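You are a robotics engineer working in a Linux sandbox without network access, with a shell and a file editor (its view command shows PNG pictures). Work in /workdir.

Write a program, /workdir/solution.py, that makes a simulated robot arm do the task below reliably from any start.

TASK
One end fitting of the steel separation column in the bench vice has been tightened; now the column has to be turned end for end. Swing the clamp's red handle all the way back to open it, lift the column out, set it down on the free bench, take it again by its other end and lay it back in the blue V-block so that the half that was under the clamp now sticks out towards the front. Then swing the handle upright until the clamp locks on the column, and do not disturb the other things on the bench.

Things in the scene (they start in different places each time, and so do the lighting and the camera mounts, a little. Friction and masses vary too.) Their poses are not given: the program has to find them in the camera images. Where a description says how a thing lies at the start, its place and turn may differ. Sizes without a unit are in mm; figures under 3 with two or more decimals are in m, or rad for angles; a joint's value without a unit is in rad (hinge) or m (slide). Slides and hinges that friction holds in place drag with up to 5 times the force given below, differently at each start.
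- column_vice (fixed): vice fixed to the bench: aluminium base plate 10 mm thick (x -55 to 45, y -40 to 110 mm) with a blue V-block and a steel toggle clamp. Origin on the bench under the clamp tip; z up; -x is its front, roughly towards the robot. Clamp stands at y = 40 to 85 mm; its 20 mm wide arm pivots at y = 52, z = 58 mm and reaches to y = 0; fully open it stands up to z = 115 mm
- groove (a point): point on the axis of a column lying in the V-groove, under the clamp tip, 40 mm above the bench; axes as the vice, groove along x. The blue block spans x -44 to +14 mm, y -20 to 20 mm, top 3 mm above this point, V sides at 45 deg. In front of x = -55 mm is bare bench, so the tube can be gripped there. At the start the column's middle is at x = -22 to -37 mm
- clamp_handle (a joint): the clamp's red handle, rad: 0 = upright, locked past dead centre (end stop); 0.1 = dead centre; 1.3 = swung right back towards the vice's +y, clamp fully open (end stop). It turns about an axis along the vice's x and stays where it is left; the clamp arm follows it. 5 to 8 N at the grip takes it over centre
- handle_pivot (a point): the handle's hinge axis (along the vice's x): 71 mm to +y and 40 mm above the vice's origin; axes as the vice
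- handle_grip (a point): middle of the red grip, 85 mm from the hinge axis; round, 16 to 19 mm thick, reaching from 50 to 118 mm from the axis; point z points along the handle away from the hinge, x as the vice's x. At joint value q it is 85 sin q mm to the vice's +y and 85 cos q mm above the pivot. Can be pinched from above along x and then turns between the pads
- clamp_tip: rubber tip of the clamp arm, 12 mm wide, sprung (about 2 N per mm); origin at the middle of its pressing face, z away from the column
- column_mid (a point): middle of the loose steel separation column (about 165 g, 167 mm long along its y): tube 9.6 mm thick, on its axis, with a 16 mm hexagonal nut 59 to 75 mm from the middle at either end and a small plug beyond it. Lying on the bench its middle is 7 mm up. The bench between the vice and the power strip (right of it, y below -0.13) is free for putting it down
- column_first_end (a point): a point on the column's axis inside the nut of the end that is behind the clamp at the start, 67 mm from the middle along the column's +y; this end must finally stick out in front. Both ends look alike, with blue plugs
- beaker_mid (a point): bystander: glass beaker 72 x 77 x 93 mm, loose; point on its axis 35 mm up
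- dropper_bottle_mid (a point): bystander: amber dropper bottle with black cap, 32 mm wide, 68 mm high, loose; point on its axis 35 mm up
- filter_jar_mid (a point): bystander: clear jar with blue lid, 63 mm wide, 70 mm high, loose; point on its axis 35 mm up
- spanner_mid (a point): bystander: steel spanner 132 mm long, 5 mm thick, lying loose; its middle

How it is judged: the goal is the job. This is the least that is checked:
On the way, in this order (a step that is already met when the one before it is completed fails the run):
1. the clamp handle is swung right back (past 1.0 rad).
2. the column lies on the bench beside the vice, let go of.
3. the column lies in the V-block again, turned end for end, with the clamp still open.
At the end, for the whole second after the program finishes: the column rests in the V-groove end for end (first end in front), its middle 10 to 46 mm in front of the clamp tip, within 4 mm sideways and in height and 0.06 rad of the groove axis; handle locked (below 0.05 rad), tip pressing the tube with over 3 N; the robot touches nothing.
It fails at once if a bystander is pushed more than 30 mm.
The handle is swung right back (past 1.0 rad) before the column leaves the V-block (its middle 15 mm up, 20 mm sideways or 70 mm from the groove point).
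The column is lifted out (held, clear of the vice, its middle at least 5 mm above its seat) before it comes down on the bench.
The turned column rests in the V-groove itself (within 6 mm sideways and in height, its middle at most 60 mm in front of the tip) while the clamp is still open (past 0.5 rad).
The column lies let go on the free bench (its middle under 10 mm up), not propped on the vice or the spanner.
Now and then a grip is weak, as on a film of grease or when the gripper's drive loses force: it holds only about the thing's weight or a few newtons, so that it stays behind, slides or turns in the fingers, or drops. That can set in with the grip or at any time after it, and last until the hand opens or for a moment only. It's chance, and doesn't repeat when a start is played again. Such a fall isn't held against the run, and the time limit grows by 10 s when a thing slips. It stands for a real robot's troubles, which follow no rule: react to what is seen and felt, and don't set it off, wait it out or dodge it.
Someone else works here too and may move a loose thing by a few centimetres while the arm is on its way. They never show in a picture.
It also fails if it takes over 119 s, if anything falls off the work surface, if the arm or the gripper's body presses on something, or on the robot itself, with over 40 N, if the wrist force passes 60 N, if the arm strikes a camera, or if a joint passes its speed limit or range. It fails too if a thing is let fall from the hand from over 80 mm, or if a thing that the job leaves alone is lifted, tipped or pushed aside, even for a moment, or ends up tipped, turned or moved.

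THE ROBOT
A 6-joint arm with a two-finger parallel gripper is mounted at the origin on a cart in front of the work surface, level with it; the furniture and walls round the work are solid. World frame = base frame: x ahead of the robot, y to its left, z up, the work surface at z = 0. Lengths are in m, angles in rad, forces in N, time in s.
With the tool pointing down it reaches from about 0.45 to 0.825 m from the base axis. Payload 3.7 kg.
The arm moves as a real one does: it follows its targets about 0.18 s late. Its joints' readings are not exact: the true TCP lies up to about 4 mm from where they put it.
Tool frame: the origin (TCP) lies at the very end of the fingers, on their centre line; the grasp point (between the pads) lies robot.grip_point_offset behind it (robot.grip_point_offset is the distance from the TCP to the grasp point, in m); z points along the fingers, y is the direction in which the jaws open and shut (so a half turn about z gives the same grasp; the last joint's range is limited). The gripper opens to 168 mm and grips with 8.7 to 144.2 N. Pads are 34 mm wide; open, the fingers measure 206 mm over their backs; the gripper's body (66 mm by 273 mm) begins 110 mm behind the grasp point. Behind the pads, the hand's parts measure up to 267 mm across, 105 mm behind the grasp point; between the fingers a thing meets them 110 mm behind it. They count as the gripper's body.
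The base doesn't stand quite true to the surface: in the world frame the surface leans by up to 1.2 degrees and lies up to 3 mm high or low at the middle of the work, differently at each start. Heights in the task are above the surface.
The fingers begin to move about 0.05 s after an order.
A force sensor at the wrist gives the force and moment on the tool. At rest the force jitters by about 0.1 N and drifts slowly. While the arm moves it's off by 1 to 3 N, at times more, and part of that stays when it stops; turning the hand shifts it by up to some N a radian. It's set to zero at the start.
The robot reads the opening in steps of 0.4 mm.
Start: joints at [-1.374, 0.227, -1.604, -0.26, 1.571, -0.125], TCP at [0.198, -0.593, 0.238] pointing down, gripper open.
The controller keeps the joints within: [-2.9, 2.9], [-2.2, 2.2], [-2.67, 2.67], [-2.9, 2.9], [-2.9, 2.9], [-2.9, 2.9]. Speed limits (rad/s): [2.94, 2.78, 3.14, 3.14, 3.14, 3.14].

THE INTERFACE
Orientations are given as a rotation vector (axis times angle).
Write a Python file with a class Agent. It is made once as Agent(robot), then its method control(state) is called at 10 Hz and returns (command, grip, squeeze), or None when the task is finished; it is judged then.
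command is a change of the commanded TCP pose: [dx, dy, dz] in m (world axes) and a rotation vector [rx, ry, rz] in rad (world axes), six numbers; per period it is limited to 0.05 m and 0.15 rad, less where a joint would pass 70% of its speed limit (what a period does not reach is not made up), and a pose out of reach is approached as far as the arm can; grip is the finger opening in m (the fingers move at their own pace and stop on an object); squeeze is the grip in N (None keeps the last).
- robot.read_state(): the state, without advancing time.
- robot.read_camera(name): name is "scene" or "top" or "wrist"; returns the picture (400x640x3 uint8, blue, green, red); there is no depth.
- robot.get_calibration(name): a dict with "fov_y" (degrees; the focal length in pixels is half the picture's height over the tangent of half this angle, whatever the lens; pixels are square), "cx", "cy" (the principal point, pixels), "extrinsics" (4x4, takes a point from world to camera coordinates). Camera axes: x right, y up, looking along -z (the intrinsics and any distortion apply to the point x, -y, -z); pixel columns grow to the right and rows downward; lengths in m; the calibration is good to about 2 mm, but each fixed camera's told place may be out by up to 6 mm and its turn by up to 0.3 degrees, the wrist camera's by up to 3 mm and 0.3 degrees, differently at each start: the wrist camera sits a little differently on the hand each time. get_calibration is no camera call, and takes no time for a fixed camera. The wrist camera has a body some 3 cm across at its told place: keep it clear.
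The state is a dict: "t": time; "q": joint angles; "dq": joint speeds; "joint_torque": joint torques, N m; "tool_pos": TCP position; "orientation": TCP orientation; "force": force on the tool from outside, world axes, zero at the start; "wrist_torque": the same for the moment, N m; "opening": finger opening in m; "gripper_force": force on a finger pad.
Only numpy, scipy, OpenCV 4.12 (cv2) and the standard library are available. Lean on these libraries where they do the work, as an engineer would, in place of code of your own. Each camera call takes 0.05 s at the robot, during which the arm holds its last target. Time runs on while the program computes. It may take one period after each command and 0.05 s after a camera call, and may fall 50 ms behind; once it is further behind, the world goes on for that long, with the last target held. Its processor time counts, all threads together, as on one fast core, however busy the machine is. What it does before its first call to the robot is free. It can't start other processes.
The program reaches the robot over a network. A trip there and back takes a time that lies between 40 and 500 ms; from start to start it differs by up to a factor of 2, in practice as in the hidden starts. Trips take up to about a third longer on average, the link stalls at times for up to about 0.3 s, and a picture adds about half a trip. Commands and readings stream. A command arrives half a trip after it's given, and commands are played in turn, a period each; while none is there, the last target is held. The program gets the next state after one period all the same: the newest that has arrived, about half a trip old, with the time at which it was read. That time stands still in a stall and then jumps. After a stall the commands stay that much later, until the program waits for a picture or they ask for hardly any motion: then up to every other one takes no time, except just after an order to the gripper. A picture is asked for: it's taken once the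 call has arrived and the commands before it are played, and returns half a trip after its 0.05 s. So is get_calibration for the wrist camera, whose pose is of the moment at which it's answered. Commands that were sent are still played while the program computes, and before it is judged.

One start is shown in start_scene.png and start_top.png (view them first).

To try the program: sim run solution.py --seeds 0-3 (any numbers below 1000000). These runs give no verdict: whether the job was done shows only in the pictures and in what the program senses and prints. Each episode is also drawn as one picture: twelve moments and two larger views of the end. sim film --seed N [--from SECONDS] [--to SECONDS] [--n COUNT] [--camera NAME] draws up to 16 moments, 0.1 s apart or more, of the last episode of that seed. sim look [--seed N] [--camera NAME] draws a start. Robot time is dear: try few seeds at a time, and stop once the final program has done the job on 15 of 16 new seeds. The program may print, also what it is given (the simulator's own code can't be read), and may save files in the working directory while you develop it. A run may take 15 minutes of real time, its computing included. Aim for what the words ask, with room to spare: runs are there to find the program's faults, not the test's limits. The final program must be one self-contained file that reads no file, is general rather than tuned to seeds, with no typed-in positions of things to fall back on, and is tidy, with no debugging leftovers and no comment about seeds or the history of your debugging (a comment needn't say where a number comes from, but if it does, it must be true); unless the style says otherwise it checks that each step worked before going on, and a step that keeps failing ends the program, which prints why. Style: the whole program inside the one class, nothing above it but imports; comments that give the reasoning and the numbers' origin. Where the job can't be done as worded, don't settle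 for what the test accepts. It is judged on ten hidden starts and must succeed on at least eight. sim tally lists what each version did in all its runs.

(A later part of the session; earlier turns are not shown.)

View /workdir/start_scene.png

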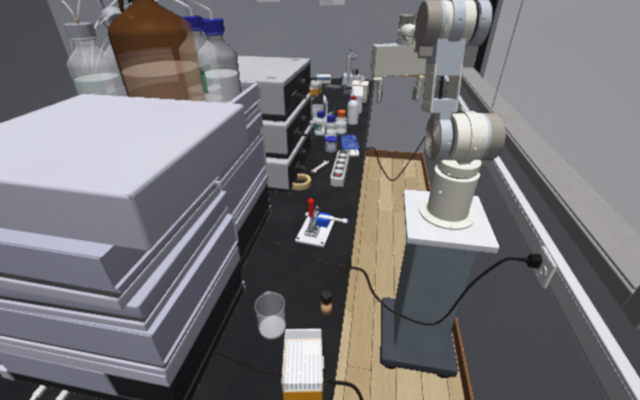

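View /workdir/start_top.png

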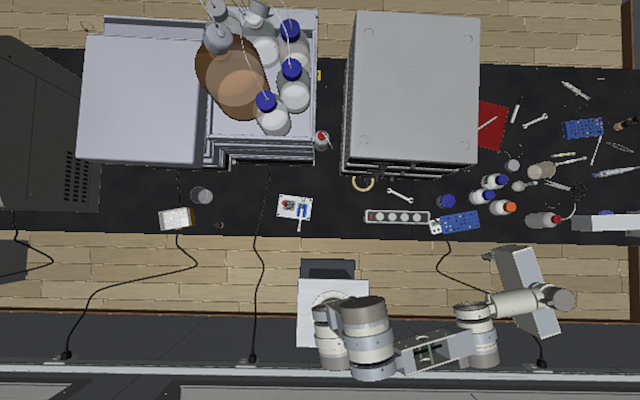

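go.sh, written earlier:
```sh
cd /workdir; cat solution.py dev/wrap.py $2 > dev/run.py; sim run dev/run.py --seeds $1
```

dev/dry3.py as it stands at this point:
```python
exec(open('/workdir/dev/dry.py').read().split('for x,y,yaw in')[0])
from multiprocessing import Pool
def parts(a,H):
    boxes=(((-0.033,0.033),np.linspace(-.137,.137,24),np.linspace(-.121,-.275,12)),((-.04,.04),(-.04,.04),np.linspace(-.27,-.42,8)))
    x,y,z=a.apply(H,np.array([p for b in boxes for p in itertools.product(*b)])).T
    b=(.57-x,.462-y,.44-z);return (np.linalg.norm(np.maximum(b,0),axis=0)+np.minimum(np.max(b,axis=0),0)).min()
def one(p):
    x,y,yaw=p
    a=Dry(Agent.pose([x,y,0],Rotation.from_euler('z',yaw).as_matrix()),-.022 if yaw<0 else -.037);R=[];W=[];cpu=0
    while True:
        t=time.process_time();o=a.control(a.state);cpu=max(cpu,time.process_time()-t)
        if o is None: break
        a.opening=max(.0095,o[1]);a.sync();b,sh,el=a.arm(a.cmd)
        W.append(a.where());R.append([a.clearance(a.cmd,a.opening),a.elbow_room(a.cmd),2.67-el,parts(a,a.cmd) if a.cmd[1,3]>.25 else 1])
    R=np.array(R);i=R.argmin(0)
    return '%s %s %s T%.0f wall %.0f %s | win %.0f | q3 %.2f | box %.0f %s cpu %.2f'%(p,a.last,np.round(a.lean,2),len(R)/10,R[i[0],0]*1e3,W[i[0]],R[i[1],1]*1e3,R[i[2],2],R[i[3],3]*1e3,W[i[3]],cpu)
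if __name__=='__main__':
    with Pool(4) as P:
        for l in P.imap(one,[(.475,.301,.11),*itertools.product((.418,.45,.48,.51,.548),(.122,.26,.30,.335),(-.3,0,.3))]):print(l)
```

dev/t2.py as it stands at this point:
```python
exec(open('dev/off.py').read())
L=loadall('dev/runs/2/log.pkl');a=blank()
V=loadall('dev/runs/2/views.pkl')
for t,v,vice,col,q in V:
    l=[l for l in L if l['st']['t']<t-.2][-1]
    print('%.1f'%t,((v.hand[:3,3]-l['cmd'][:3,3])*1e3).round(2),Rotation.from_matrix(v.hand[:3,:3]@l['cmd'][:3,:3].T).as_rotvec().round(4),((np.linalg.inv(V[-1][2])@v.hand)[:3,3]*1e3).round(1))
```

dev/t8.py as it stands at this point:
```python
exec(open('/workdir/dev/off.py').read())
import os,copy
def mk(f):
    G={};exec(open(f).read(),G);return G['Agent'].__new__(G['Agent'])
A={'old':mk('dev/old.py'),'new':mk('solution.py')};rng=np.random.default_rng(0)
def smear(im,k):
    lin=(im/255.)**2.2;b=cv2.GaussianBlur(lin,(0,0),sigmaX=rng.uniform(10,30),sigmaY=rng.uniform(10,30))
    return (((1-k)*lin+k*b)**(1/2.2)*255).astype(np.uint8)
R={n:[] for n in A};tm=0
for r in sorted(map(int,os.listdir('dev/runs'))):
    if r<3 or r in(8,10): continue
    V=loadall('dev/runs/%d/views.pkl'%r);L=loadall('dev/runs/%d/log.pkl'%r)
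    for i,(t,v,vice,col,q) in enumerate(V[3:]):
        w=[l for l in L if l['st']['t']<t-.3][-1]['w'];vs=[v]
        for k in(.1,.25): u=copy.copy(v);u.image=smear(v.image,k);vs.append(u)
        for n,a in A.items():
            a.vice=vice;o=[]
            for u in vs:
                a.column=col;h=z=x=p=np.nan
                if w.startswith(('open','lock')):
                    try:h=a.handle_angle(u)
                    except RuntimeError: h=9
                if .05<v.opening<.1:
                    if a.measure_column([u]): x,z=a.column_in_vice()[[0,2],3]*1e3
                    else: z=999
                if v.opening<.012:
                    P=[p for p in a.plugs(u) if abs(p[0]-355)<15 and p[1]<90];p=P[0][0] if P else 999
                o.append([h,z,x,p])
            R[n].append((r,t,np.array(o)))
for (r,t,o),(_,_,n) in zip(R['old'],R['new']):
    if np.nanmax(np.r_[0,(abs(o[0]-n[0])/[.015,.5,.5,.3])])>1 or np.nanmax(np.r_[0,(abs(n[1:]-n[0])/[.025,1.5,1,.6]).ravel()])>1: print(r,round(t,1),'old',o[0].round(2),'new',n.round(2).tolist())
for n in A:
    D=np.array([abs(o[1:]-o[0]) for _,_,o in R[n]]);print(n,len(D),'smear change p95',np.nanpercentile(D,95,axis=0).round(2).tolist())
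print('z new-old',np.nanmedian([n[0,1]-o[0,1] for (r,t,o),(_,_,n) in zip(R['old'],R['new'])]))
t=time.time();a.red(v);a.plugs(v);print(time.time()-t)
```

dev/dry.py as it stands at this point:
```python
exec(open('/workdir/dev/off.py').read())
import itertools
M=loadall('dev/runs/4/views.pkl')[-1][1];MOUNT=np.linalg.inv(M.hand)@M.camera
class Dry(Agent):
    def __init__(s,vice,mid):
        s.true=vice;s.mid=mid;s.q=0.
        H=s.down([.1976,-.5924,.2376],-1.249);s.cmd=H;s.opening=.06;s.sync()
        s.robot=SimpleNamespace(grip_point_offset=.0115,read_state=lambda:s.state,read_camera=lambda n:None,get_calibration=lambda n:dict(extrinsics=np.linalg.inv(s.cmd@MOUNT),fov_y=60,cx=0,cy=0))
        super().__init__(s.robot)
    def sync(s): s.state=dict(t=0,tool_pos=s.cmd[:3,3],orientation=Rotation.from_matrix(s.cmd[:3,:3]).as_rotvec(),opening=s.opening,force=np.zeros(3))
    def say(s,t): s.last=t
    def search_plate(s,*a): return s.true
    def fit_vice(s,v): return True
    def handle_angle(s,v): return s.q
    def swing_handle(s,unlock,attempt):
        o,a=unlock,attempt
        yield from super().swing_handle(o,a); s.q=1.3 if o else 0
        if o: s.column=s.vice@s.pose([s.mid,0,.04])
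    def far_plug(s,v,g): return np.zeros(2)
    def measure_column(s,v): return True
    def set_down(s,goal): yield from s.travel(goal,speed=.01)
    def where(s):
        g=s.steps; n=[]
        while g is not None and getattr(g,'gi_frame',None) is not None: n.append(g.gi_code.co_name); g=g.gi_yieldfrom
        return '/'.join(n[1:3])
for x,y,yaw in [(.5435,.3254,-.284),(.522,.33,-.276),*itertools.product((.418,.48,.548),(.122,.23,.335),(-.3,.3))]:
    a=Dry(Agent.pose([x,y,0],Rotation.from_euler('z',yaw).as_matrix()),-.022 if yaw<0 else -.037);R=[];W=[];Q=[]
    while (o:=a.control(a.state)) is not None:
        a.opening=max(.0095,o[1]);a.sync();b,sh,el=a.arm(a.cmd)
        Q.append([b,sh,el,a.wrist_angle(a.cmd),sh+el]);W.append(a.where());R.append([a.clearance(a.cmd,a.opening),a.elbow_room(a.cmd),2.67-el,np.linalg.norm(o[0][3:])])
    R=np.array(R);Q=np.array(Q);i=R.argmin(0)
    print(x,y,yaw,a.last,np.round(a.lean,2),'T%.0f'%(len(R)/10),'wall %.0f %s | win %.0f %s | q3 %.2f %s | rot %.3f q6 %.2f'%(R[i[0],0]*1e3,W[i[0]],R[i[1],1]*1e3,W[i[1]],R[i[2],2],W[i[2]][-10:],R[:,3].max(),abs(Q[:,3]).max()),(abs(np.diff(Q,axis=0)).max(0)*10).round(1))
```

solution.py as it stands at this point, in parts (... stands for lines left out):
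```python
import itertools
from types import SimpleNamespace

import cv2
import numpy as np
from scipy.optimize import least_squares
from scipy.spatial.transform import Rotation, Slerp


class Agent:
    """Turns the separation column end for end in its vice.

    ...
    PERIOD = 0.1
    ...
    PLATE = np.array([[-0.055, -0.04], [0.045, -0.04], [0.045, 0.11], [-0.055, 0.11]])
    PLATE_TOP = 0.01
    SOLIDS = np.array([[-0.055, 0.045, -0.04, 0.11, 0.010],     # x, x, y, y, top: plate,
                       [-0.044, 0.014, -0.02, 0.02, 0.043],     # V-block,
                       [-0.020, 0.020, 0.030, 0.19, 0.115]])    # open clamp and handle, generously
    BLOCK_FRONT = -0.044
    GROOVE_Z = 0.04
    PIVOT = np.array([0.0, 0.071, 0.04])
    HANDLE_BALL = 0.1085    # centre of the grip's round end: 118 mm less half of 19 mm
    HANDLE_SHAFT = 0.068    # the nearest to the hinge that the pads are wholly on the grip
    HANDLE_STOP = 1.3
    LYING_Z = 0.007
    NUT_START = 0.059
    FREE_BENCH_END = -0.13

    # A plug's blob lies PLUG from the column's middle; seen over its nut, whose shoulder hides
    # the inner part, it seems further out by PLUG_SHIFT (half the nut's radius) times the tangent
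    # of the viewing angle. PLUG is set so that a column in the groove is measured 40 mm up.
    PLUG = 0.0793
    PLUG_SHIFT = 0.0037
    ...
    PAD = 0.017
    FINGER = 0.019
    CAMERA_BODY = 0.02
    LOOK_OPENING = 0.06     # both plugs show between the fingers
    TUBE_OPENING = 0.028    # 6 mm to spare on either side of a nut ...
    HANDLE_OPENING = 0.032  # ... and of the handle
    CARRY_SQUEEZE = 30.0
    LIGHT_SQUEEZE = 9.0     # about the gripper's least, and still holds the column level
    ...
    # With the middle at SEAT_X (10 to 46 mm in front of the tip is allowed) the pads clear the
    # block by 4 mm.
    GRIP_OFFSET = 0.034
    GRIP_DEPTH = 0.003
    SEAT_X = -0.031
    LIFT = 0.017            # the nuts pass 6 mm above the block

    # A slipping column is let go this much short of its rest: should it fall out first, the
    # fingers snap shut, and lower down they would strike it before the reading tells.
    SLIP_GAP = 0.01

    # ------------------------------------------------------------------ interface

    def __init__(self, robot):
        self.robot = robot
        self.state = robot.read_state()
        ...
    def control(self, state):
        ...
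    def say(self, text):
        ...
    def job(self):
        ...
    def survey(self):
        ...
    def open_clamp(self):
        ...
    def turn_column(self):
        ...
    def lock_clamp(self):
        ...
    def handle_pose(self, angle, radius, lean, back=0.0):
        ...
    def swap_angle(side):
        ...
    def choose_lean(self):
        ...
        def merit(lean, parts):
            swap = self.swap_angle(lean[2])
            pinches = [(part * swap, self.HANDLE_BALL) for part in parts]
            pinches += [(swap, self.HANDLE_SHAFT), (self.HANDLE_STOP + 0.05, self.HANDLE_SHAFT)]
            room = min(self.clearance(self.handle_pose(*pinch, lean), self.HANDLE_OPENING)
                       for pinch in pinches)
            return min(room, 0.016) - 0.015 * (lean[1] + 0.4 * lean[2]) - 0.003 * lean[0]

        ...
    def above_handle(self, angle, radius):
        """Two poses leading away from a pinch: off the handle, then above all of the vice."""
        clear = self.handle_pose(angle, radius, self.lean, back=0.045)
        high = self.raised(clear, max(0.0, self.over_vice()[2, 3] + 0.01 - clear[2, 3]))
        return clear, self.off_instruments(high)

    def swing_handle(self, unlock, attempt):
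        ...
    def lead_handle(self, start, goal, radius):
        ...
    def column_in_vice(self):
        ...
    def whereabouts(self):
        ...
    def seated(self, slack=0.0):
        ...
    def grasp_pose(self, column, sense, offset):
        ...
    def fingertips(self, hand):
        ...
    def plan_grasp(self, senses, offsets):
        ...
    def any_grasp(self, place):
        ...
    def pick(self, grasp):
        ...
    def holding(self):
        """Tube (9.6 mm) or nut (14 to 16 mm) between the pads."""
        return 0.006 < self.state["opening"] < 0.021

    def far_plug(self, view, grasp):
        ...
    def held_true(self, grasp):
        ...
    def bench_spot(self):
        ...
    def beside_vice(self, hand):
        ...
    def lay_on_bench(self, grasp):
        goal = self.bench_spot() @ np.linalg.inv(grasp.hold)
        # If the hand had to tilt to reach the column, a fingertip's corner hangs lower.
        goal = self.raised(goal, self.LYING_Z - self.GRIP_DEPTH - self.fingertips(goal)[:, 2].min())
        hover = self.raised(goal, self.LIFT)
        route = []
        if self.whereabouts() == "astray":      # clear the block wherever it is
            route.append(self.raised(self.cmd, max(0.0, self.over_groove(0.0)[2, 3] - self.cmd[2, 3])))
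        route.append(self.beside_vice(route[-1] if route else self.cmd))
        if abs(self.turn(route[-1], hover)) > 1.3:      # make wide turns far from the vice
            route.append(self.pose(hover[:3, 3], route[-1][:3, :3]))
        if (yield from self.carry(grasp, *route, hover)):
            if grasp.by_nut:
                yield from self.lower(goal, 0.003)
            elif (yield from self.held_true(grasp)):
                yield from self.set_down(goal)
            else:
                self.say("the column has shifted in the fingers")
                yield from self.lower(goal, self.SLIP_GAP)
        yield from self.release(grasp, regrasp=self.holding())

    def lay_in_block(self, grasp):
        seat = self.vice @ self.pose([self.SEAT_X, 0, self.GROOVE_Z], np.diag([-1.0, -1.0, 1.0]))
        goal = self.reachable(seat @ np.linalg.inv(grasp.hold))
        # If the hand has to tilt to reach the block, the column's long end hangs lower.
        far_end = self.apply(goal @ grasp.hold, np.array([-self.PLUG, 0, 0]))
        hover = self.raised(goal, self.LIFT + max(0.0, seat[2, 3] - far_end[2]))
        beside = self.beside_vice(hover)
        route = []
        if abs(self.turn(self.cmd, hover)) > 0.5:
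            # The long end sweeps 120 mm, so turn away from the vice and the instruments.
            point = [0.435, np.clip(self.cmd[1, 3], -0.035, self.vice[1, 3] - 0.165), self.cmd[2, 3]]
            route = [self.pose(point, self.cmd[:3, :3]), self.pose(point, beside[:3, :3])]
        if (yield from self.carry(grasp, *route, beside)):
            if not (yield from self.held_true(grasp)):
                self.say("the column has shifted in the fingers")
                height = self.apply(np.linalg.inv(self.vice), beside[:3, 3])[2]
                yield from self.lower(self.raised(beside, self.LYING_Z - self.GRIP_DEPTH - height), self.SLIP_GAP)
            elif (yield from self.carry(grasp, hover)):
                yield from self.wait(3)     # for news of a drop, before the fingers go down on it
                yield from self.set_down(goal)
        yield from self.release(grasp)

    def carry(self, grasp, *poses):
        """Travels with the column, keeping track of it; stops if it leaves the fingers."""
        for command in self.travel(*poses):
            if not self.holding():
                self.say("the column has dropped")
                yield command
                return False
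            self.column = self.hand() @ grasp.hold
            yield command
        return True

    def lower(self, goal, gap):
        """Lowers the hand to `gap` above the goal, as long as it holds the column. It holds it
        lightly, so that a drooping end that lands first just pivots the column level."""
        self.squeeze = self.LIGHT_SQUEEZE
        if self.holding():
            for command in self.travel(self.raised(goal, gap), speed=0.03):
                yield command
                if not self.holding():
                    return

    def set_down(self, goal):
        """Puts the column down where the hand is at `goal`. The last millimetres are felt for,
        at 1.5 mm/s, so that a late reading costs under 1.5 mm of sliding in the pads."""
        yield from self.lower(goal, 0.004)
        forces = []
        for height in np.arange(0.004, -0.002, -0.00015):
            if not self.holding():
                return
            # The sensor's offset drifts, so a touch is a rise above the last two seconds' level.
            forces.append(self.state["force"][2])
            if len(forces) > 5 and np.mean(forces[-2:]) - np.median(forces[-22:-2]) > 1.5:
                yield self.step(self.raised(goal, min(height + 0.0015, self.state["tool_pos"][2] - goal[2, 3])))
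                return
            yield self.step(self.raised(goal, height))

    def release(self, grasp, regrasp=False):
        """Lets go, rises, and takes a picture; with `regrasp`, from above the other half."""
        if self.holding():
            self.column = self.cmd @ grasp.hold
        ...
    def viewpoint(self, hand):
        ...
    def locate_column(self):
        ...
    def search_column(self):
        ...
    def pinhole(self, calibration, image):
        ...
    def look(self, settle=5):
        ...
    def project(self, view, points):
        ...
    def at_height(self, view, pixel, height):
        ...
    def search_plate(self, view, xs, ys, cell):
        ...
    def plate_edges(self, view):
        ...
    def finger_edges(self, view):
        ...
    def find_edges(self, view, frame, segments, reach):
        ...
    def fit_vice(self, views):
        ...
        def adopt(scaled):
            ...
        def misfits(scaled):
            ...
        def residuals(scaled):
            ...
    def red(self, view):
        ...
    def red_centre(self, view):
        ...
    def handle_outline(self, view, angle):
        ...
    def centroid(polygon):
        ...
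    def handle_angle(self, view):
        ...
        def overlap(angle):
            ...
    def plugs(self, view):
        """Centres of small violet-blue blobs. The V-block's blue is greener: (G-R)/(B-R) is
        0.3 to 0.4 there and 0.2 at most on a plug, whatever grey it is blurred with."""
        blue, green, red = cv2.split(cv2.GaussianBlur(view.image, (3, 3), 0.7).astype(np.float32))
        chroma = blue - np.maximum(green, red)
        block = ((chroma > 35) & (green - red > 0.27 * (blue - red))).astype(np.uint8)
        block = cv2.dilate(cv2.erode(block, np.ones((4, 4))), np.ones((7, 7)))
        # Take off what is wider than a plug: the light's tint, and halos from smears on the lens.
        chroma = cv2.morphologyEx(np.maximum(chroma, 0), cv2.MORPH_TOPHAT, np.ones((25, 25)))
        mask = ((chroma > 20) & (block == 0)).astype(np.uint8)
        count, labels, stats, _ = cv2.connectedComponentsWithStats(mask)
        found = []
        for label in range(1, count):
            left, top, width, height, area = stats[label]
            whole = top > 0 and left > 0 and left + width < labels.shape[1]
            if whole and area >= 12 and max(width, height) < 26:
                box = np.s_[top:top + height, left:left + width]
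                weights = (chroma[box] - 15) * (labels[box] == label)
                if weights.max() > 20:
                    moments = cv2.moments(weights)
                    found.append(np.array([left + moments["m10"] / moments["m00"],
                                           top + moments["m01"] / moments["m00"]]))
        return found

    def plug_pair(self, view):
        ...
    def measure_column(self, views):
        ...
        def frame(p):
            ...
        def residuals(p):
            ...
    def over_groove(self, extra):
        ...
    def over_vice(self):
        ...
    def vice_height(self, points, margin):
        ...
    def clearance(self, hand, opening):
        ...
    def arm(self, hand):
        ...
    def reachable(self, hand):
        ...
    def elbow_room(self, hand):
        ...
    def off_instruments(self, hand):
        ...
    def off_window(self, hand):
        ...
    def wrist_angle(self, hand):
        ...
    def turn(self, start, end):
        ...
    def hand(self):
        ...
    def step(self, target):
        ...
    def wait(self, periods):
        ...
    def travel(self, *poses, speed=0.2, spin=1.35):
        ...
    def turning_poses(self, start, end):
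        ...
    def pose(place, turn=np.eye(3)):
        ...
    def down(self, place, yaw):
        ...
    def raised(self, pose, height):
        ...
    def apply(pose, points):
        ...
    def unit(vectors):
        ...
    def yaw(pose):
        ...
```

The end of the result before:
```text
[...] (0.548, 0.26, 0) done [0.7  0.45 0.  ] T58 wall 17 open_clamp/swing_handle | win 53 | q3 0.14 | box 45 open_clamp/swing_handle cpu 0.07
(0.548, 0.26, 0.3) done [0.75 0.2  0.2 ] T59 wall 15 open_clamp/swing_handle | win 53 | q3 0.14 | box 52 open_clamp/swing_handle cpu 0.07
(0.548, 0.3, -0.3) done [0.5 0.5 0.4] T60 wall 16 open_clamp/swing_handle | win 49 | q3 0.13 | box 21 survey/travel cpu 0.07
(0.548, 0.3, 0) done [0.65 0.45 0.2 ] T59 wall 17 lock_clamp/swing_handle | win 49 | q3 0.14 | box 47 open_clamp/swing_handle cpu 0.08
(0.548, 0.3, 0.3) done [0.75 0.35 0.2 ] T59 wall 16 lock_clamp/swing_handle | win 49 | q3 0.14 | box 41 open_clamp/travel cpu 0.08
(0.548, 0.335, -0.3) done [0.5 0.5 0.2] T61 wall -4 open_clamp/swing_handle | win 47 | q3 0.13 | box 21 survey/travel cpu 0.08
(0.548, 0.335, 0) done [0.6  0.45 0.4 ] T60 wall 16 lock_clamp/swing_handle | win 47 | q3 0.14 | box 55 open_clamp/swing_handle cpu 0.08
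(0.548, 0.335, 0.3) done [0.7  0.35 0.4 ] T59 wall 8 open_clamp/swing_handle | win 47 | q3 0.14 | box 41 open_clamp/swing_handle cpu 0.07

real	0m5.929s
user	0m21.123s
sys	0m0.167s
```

```bash
cd /workdir && python3 - <<'E'
exec(open('dev/dry3.py').read().split("if __name__")[0])
for x,y,yaw in [(.48,.335,.3),(.548,.335,.3)]:
  a=Dry(Agent.pose([x,y,0],Rotation.from_euler('z',yaw).as_matrix()),-.03);k=0
  while (o:=a.control(a.state)) is not None:
    a.opening=max(.0095,o[1]);a.sync();k+=1;c=a.clearance(a.cmd,a.opening)
    if c<.016: print(k,a.where(),a.cmd[:3,3],round(a.yaw(a.cmd),2),round(c,4),round(parts(a,a.cmd),4),round(a.elbow_room(a.cmd),3))
  print(a.over_vice()[:3,3],a.above_handle(1.3,.068)[1][:3,3])
E
```

```text
99 open_clamp/swing_handle [0.4387 0.4025 0.178 ] 1.86 0.0094 0.0094 0.133
100 open_clamp/swing_handle [0.4474 0.4028 0.1684] 1.87 0.0015 0.0015 0.143
101 open_clamp/swing_handle [0.4542 0.4028 0.1592] 1.87 0.0058 0.0058 0.152
102 open_clamp/swing_handle [0.4579 0.4028 0.1507] 1.87 0.0143 0.0143 0.158
570 lock_clamp/swing_handle [0.4595 0.4    0.1492] 1.87 0.0158 0.0158 0.159
571 lock_clamp/swing_handle [0.4573 0.4    0.1572] 1.87 0.0078 0.0078 0.154
572 lock_clamp/swing_handle [0.4523 0.4    0.1659] 1.87 -0.0009 -0.0009 0.147
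573 lock_clamp/swing_handle [0.4447 0.4    0.1753] 1.87 0.0042 0.0042 0.138
574 lock_clamp/swing_handle [0.4357 0.4    0.1835] 1.87 0.0132 0.0132 0.128
[0.3745 0.3547 0.185 ] [0.3887 0.4654 0.195 ]
150 open_clamp/swing_handle [0.5133 0.4599 0.0691] 1.76 0.0126 0.0944 0.276
151 open_clamp/swing_handle [0.5128 0.4617 0.0663] 1.78 0.0098 0.0936 0.278
152 open_clamp/swing_handle [0.5123 0.4634 0.0634] 1.79 0.0084 0.0931 0.28
153 open_clamp/swing_handle [0.5119 0.4649 0.0604] 1.81 0.0088 0.0931 0.281
154 open_clamp/swing_handle [0.5115 0.4663 0.0573] 1.83 0.0106 0.0934 0.283
155 open_clamp/swing_handle [0.5111 0.4675 0.0542] 1.84 0.0123 0.0942 0.284
156 open_clamp/swing_handle [0.5108 0.4686 0.051 ] 1.86 0.014 0.0953 0.286
157 open_clamp/swing_handle [0.5106 0.4693 0.0487] 1.87 0.0151 0.0963 0.287
158 open_clamp/swing_handle [0.5105 0.4697 0.047 ] 1.88 0.0158 0.0971 0.288
497 lock_clamp/swing_handle [0.5101 0.4689 0.0493] 1.88 0.0159 0.0956 0.286
498 lock_clamp/swing_handle [0.5105 0.4695 0.0478] 1.88 0.0155 0.0967 0.287
499 lock_clamp/swing_handle [0.5105 0.4695 0.0478] 1.88 0.0155 0.0967 0.287
500 lock_clamp/swing_handle [0.5105 0.4695 0.0478] 1.88 0.0155 0.0967 0.287
501 lock_clamp/swing_handle [0.5105 0.4695 0.0478] 1.88 0.0155 0.0967 0.287
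502 lock_clamp/swing_handle [0.5105 0.4695 0.0478] 1.88 0.0155 0.0967 0.287
503 lock_clamp/swing_handle [0.5105 0.4695 0.0478] 1.88 0.0155 0.0967 0.287
504 lock_clamp/swing_handle [0.5106 0.4693 0.0488] 1.87 0.015 0.0963 0.287
505 lock_clamp/swing_handle [0.5107 0.4688 0.0503] 1.86 0.0143 0.0956 0.286
506 lock_clamp/swing_handle [0.5109 0.4681 0.0525] 1.85 0.0133 0.0948 0.285
507 lock_clamp/swing_handle [0.5113 0.467  0.0556] 1.84 0.0116 0.0938 0.283
508 lock_clamp/swing_handle [0.5117 0.4657 0.0587] 1.82 0.0098 0.0932 0.282
509 lock_clamp/swing_handle [0.5121 0.4642 0.0618] 1.8 0.0084 0.093 0.28
510 lock_clamp/swing_handle [0.5125 0.4626 0.0647] 1.79 0.0088 0.0933 0.279
511 lock_clamp/swing_handle [0.513  0.4609 0.0676] 1.77 0.011 0.0939 0.277
512 lock_clamp/swing_handle [0.5135 0.459  0.0703] 1.76 0.0142 0.0949 0.276
558 lock_clamp/swing_handle [0.5304 0.4063 0.1392] 1.16 0.0158 0.1978 0.282
559 lock_clamp/swing_handle [0.5304 0.4062 0.1392] 1.16 0.0158 0.1979 0.282
560 lock_clamp/swing_handle [0.5304 0.4062 0.1392] 1.16 0.0158 0.1979 0.282
561 lock_clamp/swing_handle [0.5304 0.4062 0.1392] 1.16 0.0158 0.1979 0.282
562 lock_clamp/swing_handle [0.5304 0.4062 0.1392] 1.16 0.0158 0.1979 0.282
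563 lock_clamp/swing_handle [0.5304 0.4062 0.1392] 1.16 0.0158 0.1979 0.282
564 lock_clamp/swing_handle [0.5304 0.4062 0.1392] 1.16 0.0158 0.1979 0.282
565 lock_clamp/swing_handle [0.5304 0.4062 0.1392] 1.16 0.0158 0.1979 0.282
[0.4425 0.3547 0.185 ] [0.4693 0.4535 0.195 ]
```

```bash
cd /workdir && python3 - <<'E'
exec(open('dev/ed.py').read());e=Ed()
e.r('''            room = min(self.clearance(self.handle_pose(*pinch, lean), self.HANDLE_OPENING)
                       for pinch in pinches)
''','''            hands = [self.handle_pose(*pinch, lean) for pinch in pinches]
            hands.append(self.handle_pose(*pinches[0], lean, back=self.HANDLE_CLEAR + 0.015))
            room = min(self.clearance(hand, self.HANDLE_OPENING) for hand in hands)
''')
e.r("self.lean, back=0.045)","self.lean, back=self.HANDLE_CLEAR)")
e.r('''    HANDLE_STOP = 1.3
''','''    HANDLE_CLEAR = 0.045    # drawn back this far from a pinch, the fingers are 24 mm off the grip
    HANDLE_STOP = 1.3
''')
e.save()
E
sed -i 's/\[(.475,.301,.11),\*itertools.product((.418,.45,.48,.51,.548),(.122,.26,.30,.335),(-.3,0,.3))\]/[tuple(p) for p in np.random.default_rng(0).uniform([.418,.24,-.3],[.548,.335,.3],(240,3)).round(3).tolist()]+[(.48,.335,.3)]/' dev/dry3.py; OMP_NUM_THREADS=1 python3 dev/dry3.py > dev/o.txt; python3 - <<'E'
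import re
L=open('/workdir/dev/o.txt').read().splitlines()
for key in ('wall','box'):
    for l in sorted(L,key=lambda l:float(re.search(key+r' (-?\d+)',l)[1]))[:10]:print(l)
    print()
print(max(float(l.split()[-1]) for l in L), sum('done' not in l for l in L))
E
```

```text
(0.539, 0.332, -0.291) done [0.45 0.45 0.2 ] T60 wall 2 open_clamp/swing_handle | win 47 | q3 0.13 | box 31 survey/travel cpu 0.09
(0.543, 0.328, 0.149) done [0.65 0.45 0.2 ] T59 wall 10 open_clamp/swing_handle | win 47 | q3 0.14 | box 37 open_clamp/travel cpu 0.09
(0.532, 0.325, -0.271) done [0.45 0.45 0.2 ] T60 wall 10 open_clamp/swing_handle | win 48 | q3 0.13 | box 41 survey/travel cpu 0.09
(0.523, 0.286, 0.293) done [0.35 0.2  0.  ] T59 wall 13 lock_clamp/swing_handle | win 50 | q3 0.14 | box 30 lock_clamp/swing_handle cpu 0.09
(0.509, 0.318, 0.289) done [0.3 0.2 0. ] T59 wall 13 lock_clamp/swing_handle | win 48 | q3 0.14 | box 24 lock_clamp/swing_handle cpu 0.08
(0.529, 0.324, -0.255) done [0.45 0.45 0.2 ] T60 wall 13 open_clamp/swing_handle | win 48 | q3 0.13 | box 47 survey/travel cpu 0.09
(0.54, 0.318, -0.298) done [0.5  0.55 0.2 ] T60 wall 14 open_clamp/swing_handle | win 48 | q3 0.13 | box 29 survey/travel cpu 0.09
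(0.517, 0.289, 0.257) done [0.2  0.15 0.2 ] T59 wall 14 lock_clamp/swing_handle | win 50 | q3 0.14 | box 37 open_clamp/swing_handle cpu 0.08
(0.523, 0.283, 0.226) done [0.45 0.1  0.2 ] T59 wall 14 lock_clamp/swing_handle | win 51 | q3 0.14 | box 38 open_clamp/swing_handle cpu 0.09
(0.541, 0.316, -0.227) done [0.55 0.5  0.2 ] T60 wall 14 open_clamp/swing_handle | win 48 | q3 0.13 | box 40 survey/travel cpu 0.08

(0.464, 0.327, 0.151) done [0.05 0.1  0.  ] T60 wall 17 open_clamp/swing_handle | win 47 | q3 0.14 | box 17 open_clamp/swing_handle cpu 0.09
(0.457, 0.28, -0.283) done [0. 0. 0.] T60 wall 16 lock_clamp/swing_handle | win 51 | q3 0.11 | box 20 open_clamp/swing_handle cpu 0.08
(0.442, 0.331, 0.181) done [0.1 0.  0. ] T60 wall 20 open_clamp/swing_handle | win 46 | q3 0.13 | box 20 open_clamp/swing_handle cpu 0.09
(0.443, 0.332, 0.103) done [0.05 0.05 0.  ] T60 wall 20 open_clamp/swing_handle | win 47 | q3 0.13 | box 20 open_clamp/swing_handle cpu 0.09
(0.473, 0.299, 0.297) done [0.   0.05 0.  ] T60 wall 24 open_clamp/swing_handle | win 48 | q3 0.14 | box 24 open_clamp/swing_handle cpu 0.09
(0.53, 0.333, 0.274) done [0.85 0.35 0.  ] T59 wall 16 open_clamp/swing_handle | win 47 | q3 0.14 | box 24 lock_clamp/swing_handle cpu 0.08
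(0.509, 0.318, 0.289) done [0.3 0.2 0. ] T59 wall 13 lock_clamp/swing_handle | win 48 | q3 0.14 | box 24 lock_clamp/swing_handle cpu 0.08
(0.48, 0.335, 0.3) done [0.3 0.1 0. ] T60 wall 24 open_clamp/swing_handle | win 47 | q3 0.14 | box 24 open_clamp/swing_handle cpu 0.09
(0.469, 0.334, 0.254) done [0.25 0.1  0.  ] T60 wall 25 turn_column/lay_on_bench | win 47 | q3 0.14 | box 25 lock_clamp/swing_handle cpu 0.09
(0.437, 0.332, 0.234) done [0. 0. 0.] T60 wall 25 turn_column/lay_on_bench | win 40 | q3 0.13 | box 26 lock_clamp/swing_handle cpu 0.08

0.1 0
```

```bash
cd /workdir && cat > dev/g1.py <<'E'

Logged=Agent
class Agent(Logged):
    tested=False
    def look(s,*a,**k):
        v=yield from super().look(*a,**k)
        if s.grip==0 and not s.tested:
            s.tested=True
            for sq in (30.,9.):
                for g in (0.,.005,.007,.008,.0086):
                    s.grip,s.squeeze=g,sq
                    yield from s.wait(9)
                    print('sq',sq,'grip',g,'open',round(s.state['opening'],4),'gf',round(s.state['gripper_force'],1))
            s.grip,s.squeeze=0.,30.
            yield from s.wait(5)
        return v
    def control(s,st): return None if st['t']>47 else super().control(st)
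E
bash dev/go.sh 314 dev/g1.py | grep -v "drawn\|printed"
```

```text
seed 314: stopped at 38.55 s: the program stopped with an error, or used up its computing time (38.55 s, 0.26 s of it while the program computed)
  peaks (forces smoothed over 0.04 s; joint_speed as a share of its limit): {'wrist_N': 21.47, 'joint_speed': 0.42}
    Traceback (most recent call last):
      File "/workdir/dev/run.py", line 1017, in control
        def control(s,st): return None if st['t']>47 else super().control(st)
                                                          ~~~~~~~~~~~~~~~^^^^
      File "/workdir/dev/run.py", line 986, in control
        t=time.process_time(); out=super().control(st); t=time.process_time()-t
                                   ~~~~~~~~~~~~~~~^^^^
      File "/workdir/dev/run.py", line 87, in control
        return next(self.steps), self.grip, self.squeeze
               ~~~~^^^^^^^^^^^^
      File "/workdir/dev/run.py", line 102, in job
        yield from self.turn_column()
      File "/workdir/dev/run.py", line 167, in turn_column
        if (yield from self.pick(grasp)):
            ^^^^^^^^^^^^^^^^^^^^^^^^^^^
      File "/workdir/dev/run.py", line 364, in pick
        if grasp.by_nut or (yield from self.held_true(grasp)):
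                            ^^^^^^^^^^^^^^^^^^^^^^^^^^^^^^^^
      File "/workdir/dev/run.py", line 386, in held_true
        plug = self.far_plug(view, grasp)
      File "/workdir/dev/run.py", line 1000, in far_plug
        p=super().far_plug(view,grasp); print('   plug',None if p is None else p.round(2),'open %.4f'%s.state['opening'],'t %.1f'%s.state['t']); return p
      File "/workdir/dev/run.py", line 379, in far_plug
        plug = min(self.plugs(view), key=lambda p: np.linalg.norm(p - expected), default=None)
                   ~~~~~~~~~~^^^^^^
      File "/workdir/dev/run.py", line 765, in plugs
        found.append(np.array([left + moments["m10"] / moments["m00"],
                                      ~~~~~~~~~~~~~~~^~~~~~~~~~~~~~~~
    ZeroDivisionError: float division by zero
    /workdir/dev/runs/19
    fit True [-0.1  1.1 -0.7] 1.0132 [-0.003 -0.002]
    lean [0. 0. 0.] handle -0.0
     10.7 s  vice at [0.476, 0.238, -0.005], yaw 0.042
     24.6 s  handle at 1.306 rad
     24.6 s  column: groove, middle [-0.0352, -0.0, 0.0399] in the vice's frame
    sq 30.0 grip 0.0 open 0.009 gf 30.0
    sq 30.0 grip 0.005 open 0.009 gf 30.0
    sq 30.0 grip 0.007 open 0.009 gf 30.0
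    sq 30.0 grip 0.008 open 0.009 gf 30.0
    sq 30.0 grip 0.0086 open 0.009 gf 21.9
    sq 9.0 grip 0.0 open 0.0093 gf 9.0
    sq 9.0 grip 0.005 open 0.0093 gf 9.0
    sq 9.0 grip 0.007 open 0.0093 gf 9.0
    sq 9.0 grip 0.008 open 0.0093 gf 9.0
    sq 9.0 grip 0.0086 open 0.0093 gf 9.0
       plug [355.24  60.54] open 0.0090 t 36.7
1 run
```

```bash
cd /workdir && grep -n "HANDLE_CLEAR\|moments" solution.py; python3 - <<'E'
exec(open('dev/off.py').read())
import collections,os
for r in range(20):
    try:L=loadall('dev/runs/%d/log.pkl'%r)
    except Exception as e: continue
    c=collections.Counter((round(l['st']['opening']*1e3,1),round(l['st']['gripper_force'])) for l in L if l['grip']==0 and 'turn_column' in l['w'] and l['st']['opening']<.021)
    print(r,dict(c.most_common(9)))
E
```

```text
33:    HANDLE_CLEAR = 0.045    # drawn back this far from a pinch, the fingers are 24 mm off the grip
220:            hands.append(self.handle_pose(*pinches[0], lean, back=self.HANDLE_CLEAR + 0.015))
235:        clear = self.handle_pose(angle, radius, self.lean, back=self.HANDLE_CLEAR)
764:                    moments = cv2.moments(weights)
765:                    found.append(np.array([left + moments["m10"] / moments["m00"],
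766:                                           top + moments["m01"] / moments["m00"]]))
0 {(9.0, 30): 51, (9.3, 12): 9, (19.4, 0): 1, (18.3, 0): 1}
1 {(9.0, 30): 9}
2 {(9.0, 30): 9, (13.5, 0): 1}
3 {(9.0, 30): 92, (9.3, 12): 87, (15.0, 0): 1}
4 {(9.3, 12): 89, (9.0, 30): 86, (9.0, 31): 5, (9.0, 33): 1}
5 {(9.0, 30): 79, (9.3, 12): 67, (9.0, 24): 7, (9.0, 31): 4, (19.4, 0): 1}
6 {(9.0, 30): 106, (9.3, 9): 95, (19.4, 0): 1, (20.6, 0): 1}
7 {(9.0, 30): 96, (9.3, 9): 93, (12.3, 0): 2}
8 {}
9 {(9.0, 30): 105, (13.5, 30): 63, (9.3, 9): 37, (13.8, 9): 26, (13.5, 9): 18, (14.2, 9): 7, (16.1, 0): 5, (18.3, 0): 2, (1.5, 0): 2}
10 {}
11 {(9.0, 30): 93, (9.3, 9): 40, (17.2, 0): 1, (13.8, 0): 1, (15.7, 0): 1, (16.1, 0): 1, (15.3, 0): 1, (4.5, 0): 1, (18.3, 0): 1}
12 {(9.0, 30): 18, (15.7, 0): 2, (20.6, 0): 1, (9.3, 7): 1, (15.3, 0): 1, (16.1, 0): 1, (7.5, 0): 1, (1.1, 0): 1}
13 {(9.0, 30): 102, (13.5, 30): 30, (14.2, 9): 8, (14.2, 10): 6, (9.0, 9): 5, (15.7, 0): 3, (16.1, 0): 3, (9.3, 9): 3, (7.5, 9): 3}
14 {(9.0, 30): 95, (9.3, 9): 83, (11.2, 0): 1, (16.1, 0): 1}
15 {(9.0, 30): 117, (9.3, 9): 99, (18.3, 0): 2, (9.0, 32): 1, (9.3, 13): 1, (19.4, 0): 1}
16 {(9.0, 30): 98, (9.3, 9): 84, (17.2, 0): 1, (15.0, 0): 1}
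17 {(9.0, 30): 39, (9.3, 9): 29, (0.4, 0): 12, (12.3, 0): 1, (15.0, 0): 1, (9.0, 23): 1, (7.1, 4): 1, (0.7, 0): 1}
18 {}
19 {(9.0, 30): 19, (9.3, 9): 9, (9.0, 22): 5}
```

```bash
cd /workdir && python3 - <<'E'
exec(open('dev/ed.py').read());e=Ed()
e.r('from scipy.optimize','from scipy.ndimage import center_of_mass\nfrom scipy.optimize')
e.between('                    moments = cv2.moments(weights)','        return found\n','''                    found.append(np.add((left, top), center_of_mass(weights)[::-1]))
''')
e.between('    # A slipping column is let go','    SLIP_GAP =','''    # With the hand this far above a set-down, its fingertips still clear a column that has
    # fallen out. A slipping column is let go here, and a well held one goes on slowly.
''')
e.r('''        """Tube (9.6 mm) or nut (14 to 16 mm) between the pads."""
        return 0.006 < self.state["opening"] < 0.021
''','''        """Tube (9.6 mm) or nut (14 to 16 mm) between the pads, and pressing on them."""
        return 0.006 < self.state["opening"] < 0.021 and self.state["gripper_force"] > 0.3

    def hold_lightly(self):
        """Eases the grip, so that the column gives way when it lands. An order 0.5 mm under its
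        width was found to keep that squeeze; should it fall out, the fingers then stay open
        around it instead of snapping shut and coming down on top of it."""
        if self.holding():
            self.grip, self.squeeze = self.state["opening"] - 0.0005, self.LIGHT_SQUEEZE
''')
e.between('''            if grasp.by_nut:
                yield from self.lower(goal, 0.003)''','        yield from self.release(grasp, regrasp','''            yield from (self.lower(goal, 0.003) if grasp.by_nut else self.set_down(grasp, goal))
''')
e.r('''                yield from self.wait(3)     # for news of a drop, before the fingers go down on it
                yield from self.set_down(goal)
''','''                yield from self.set_down(grasp, goal)
''')
e.between('    def lower(self, goal, gap):','            if not self.holding():\n                return\n            # The sensor','''    def lower(self, goal, gap):
        """Lowers the hand to `gap` above the goal, as long as it holds the column. It holds it
        lightly, so that a drooping end that lands first just pivots the column level."""
        self.hold_lightly()
        if self.holding():
            for command in self.travel(self.raised(goal, gap), speed=0.03):
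                yield command
                if not self.holding():
                    return

    def set_down(self, grasp, goal):
        """Puts the column down where the hand is at `goal`, having seen that the light hold
        keeps it level. The way is felt for at 3 mm/s and the last millimetres at 1.5 mm/s, so
        that a late reading costs under 1.5 mm of sliding in the pads."""
        self.hold_lightly()
        yield from self.wait(3)
        level = yield from self.held_true(grasp)
        yield from self.lower(goal, self.SLIP_GAP)
        if not level:
            self.say("the column has shifted in the fingers")
            return
        forces = []
        for height in [*np.arange(self.SLIP_GAP, 0.004, -0.0003), *np.arange(0.004, -0.002, -0.00015)]:
''')
e.save()
E
sed -i 's/def set_down(s,goal):/def set_down(s,grasp,goal):/; s/force=np.zeros(3))/force=np.zeros(3),gripper_force=9)/' dev/dry.py
sed -n '/def lay_on_bench/,/def viewpoint/p' solution.py; python3 dev/dry.py | cut -c1-90 | head -4
cat > dev/i3.py <<'E'

Logged = Agent
class Agent(Logged):
    """Drops the column early in the descent to the bench, and again in the descent to the block."""
    plan=[('lay_on_bench/set_down/lower',.0185),('lay_in_block/set_down',.0465)]; hold=0
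    def control(s, st):
        out=super().control(st)
        if out is None or s.vice is None: return out
        if s.plan:
            name,z=s.plan[0]; p=s.apply(np.linalg.inv(s.vice),s.cmd[:3,3])
            if name in s.where() and p[2]<z: s.plan.pop(0); s.hold=2; print('INJECT',name,p.round(4),round(st['t'],1))
        if s.hold: s.hold-=1; return out[0],.012,out[2]
        return out
E
bash dev/go.sh 314 | grep -v "drawn\|printed"; bash dev/go.sh 310 dev/i3.py | grep -v "drawn\|printed"
```

```text
    def lay_on_bench(self, grasp):
        goal = self.bench_spot() @ np.linalg.inv(grasp.hold)
        # If the hand had to tilt to reach the column, a fingertip's corner hangs lower.
        goal = self.raised(goal, self.LYING_Z - self.GRIP_DEPTH - self.fingertips(goal)[:, 2].min())
        hover = self.raised(goal, self.LIFT)
        route = []
        if self.whereabouts() == "astray":      # clear the block wherever it is
            route.append(self.raised(self.cmd, max(0.0, self.over_groove(0.0)[2, 3] - self.cmd[2, 3])))
        route.append(self.beside_vice(route[-1] if route else self.cmd))
        if abs(self.turn(route[-1], hover)) > 1.3:      # make wide turns far from the vice
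            route.append(self.pose(hover[:3, 3], route[-1][:3, :3]))
        if (yield from self.carry(grasp, *route, hover)):
            yield from (self.lower(goal, 0.003) if grasp.by_nut else self.set_down(grasp, goal))
        yield from self.release(grasp, regrasp=self.holding())

    def lay_in_block(self, grasp):
        seat = self.vice @ self.pose([self.SEAT_X, 0, self.GROOVE_Z], np.diag([-1.0, -1.0, 1.0]))
        goal = self.reachable(seat @ np.linalg.inv(grasp.hold))
        # If the hand has to tilt to reach the block, the column's long end hangs lower.
        far_end = self.apply(goal @ grasp.hold, np.array([-self.PLUG, 0, 0]))
        hover = self.raised(goal, self.LIFT + max(0.0, seat[2, 3] - far_end[2]))
        beside = self.beside_vice(hover)
        route = []
        if abs(self.turn(self.cmd, hover)) > 0.5:
            # The long end sweeps 120 mm, so turn away from the vice and the instruments.
            point = [0.435, np.clip(self.cmd[1, 3], -0.035, self.vice[1, 3] - 0.165), self.cmd[2, 3]]
            route = [self.pose(point, self.cmd[:3, :3]), self.pose(point, beside[:3, :3])]
        if (yield from self.carry(grasp, *route, beside)):
            if not (yield from self.held_true(grasp)):
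                self.say("the column has shifted in the fingers")
                height = self.apply(np.linalg.inv(self.vice), beside[:3, 3])[2]
                yield from self.lower(self.raised(beside, self.LYING_Z - self.GRIP_DEPTH - height), self.SLIP_GAP)
            elif (yield from self.carry(grasp, hover)):
                yield from self.set_down(grasp, goal)
        yield from self.release(grasp)

    def carry(self, grasp, *poses):
        """Travels with the column, keeping track of it; stops if it leaves the fingers."""
        for command in self.travel(*poses):
            if not self.holding():
                self.say("the column has dropped")
                yield command
                return False
            self.column = self.hand() @ grasp.hold
            yield command
        return True

    def lower(self, goal, gap):
        """Lowers the hand to `gap` above the goal, as long as it holds the column. It holds it
        lightly, so that a drooping end that lands first just pivots the column level."""
        self.hold_lightly()
        if self.holding():
            for command in self.travel(self.raised(goal, gap), speed=0.03):
                yield command
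                if not self.holding():
                    return

    def set_down(self, grasp, goal):
        """Puts the column down where the hand is at `goal`, having seen that the light hold
        keeps it level. The way is felt for at 3 mm/s and the last millimetres at 1.5 mm/s, so
        that a late reading costs under 1.5 mm of sliding in the pads."""
        self.hold_lightly()
        yield from self.wait(3)
        level = yield from self.held_true(grasp)
        yield from self.lower(goal, self.SLIP_GAP)
        if not level:
            self.say("the column has shifted in the fingers")
            return
        forces = []
        for height in [*np.arange(self.SLIP_GAP, 0.004, -0.0003), *np.arange(0.004, -0.002, -0.00015)]:
            if not self.holding():
                return
            # The sensor's offset drifts, so a touch is a rise above the last two seconds' level.
            forces.append(self.state["force"][2])
            if len(forces) > 5 and np.mean(forces[-2:]) - np.median(forces[-22:-2]) > 1.5:
                yield self.step(self.raised(goal, min(height + 0.0015, self.state["tool_pos"][2] - goal[2, 3])))
                return
            yield self.step(self.raised(goal, height))

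    def release(self, grasp, regrasp=False):
        """Lets go, rises, and takes a picture; with `regrasp`, from above the other half."""
        if self.holding():
            self.column = self.cmd @ grasp.hold
        self.grip = max(self.state["opening"], 0.01) + 0.009
        yield from self.wait(3)
        yield from self.travel(self.viewpoint(self.cmd))
        self.grip = self.LOOK_OPENING
        if regrasp and self.whereabouts() == "bench":
            yield from self.travel(self.viewpoint(self.grasp_pose(self.column, -1, self.GRIP_OFFSET)))
        self.view = yield from self.look()

    def viewpoint(self, hand):
0.5435 0.3254 -0.284 done [0.5 0.5 0.2] T60 wall 5 open_clamp/swing_handle | win 47 survey
0.522 0.33 -0.276 done [0.35 0.35 0.4 ] T60 wall 15 open_clamp/swing_handle | win 47 surve
0.418 0.122 -0.3 done [0. 0. 0.] T59 wall 21 turn_column/lay_in_block | win 19 survey/trav
0.418 0.122 0.3 done [0. 0. 0.] T59 wall 25 turn_column/lay_in_block | win 18 survey/trave
seed 314: ran (78.54 s, 0.26 s of it while the program computed)
  peaks (forces smoothed over 0.04 s; joint_speed as a share of its limit): {'wrist_N': 21.62, 'joint_speed': 0.43}
    /workdir/dev/runs/20
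    fit True [-0.1  1.1 -0.7] 1.0132 [-0.003 -0.002]
    lean [0. 0. 0.] handle -0.0
     10.7 s  vice at [0.476, 0.238, -0.005], yaw 0.042
     24.6 s  handle at 1.306 rad
     24.6 s  column: groove, middle [-0.0352, -0.0, 0.0399] in the vice's frame
       plug [355.24  60.54] open 0.0090 t 27.2
       plug [355.34  60.72] open 0.0090 t 28.9
       plug [355.66  61.  ] open 0.0093 t 31.6
     43.4 s  column: bench, middle [-0.0287, -0.2046, 0.0069] in the vice's frame
       plug [355.2   61.14] open 0.0090 t 46.2
       plug [355.39  61.2 ] open 0.0090 t 47.8
       plug [355.4   61.34] open 0.0090 t 51.9
       plug [355.67  61.61] open 0.0093 t 54.1
     62.7 s  column: groove, middle [-0.031, 0.0002, 0.0404] in the vice's frame
     77.1 s  handle at 0.000 rad
     77.1 s  done
1 run
seed 310: ran (77.12 s, 0.27 s of it while the program computed)
  peaks (forces smoothed over 0.04 s; joint_speed as a share of its limit): {'wrist_N': 23.94, 'joint_speed': 0.44}
    /workdir/dev/runs/21
    fit True [-0.5  0.9 -2.9] 1.0127 [0.015 0.018]
    lean [0.   0.05 0.  ] handle 0.001
     10.6 s  vice at [0.475, 0.301, -0.009], yaw 0.110
     24.7 s  handle at 1.326 rad
     24.7 s  column: groove, middle [-0.0332, 0.0003, 0.0399] in the vice's frame
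       plug [355.27  60.13] open 0.0090 t 27.4
       plug [354.34  61.18] open 0.0090 t 29.0
       plug [354.68  60.97] open 0.0093 t 31.9
    INJECT lay_on_bench/set_down/lower [-0.0683 -0.2211  0.0181] 32.2
     38.8 s  column: bench, middle [-0.0473, -0.248, 0.0076] in the vice's frame
       plug [355.2   60.71] open 0.0093 t 41.5
       plug [352.87  63.03] open 0.0004 t 43.1
     43.1 s  the column did not come along
     47.0 s  column: bench, middle [-0.0478, -0.2479, 0.0075] in the vice's frame
       plug [355.12  61.07] open 0.0090 t 49.7
       plug [355.3   61.08] open 0.0090 t 51.4
       plug [355.35  61.19] open 0.0090 t 55.5
       plug [355.66  61.53] open 0.0093 t 57.7
    INJECT lay_in_block/set_down [-0.0652 -0.0001  0.0464] 58.7
     61.4 s  column: groove, middle [-0.0315, 0.0004, 0.0406] in the vice's frame
     75.6 s  handle at 0.001 rad
     75.6 s  done
1 run
```

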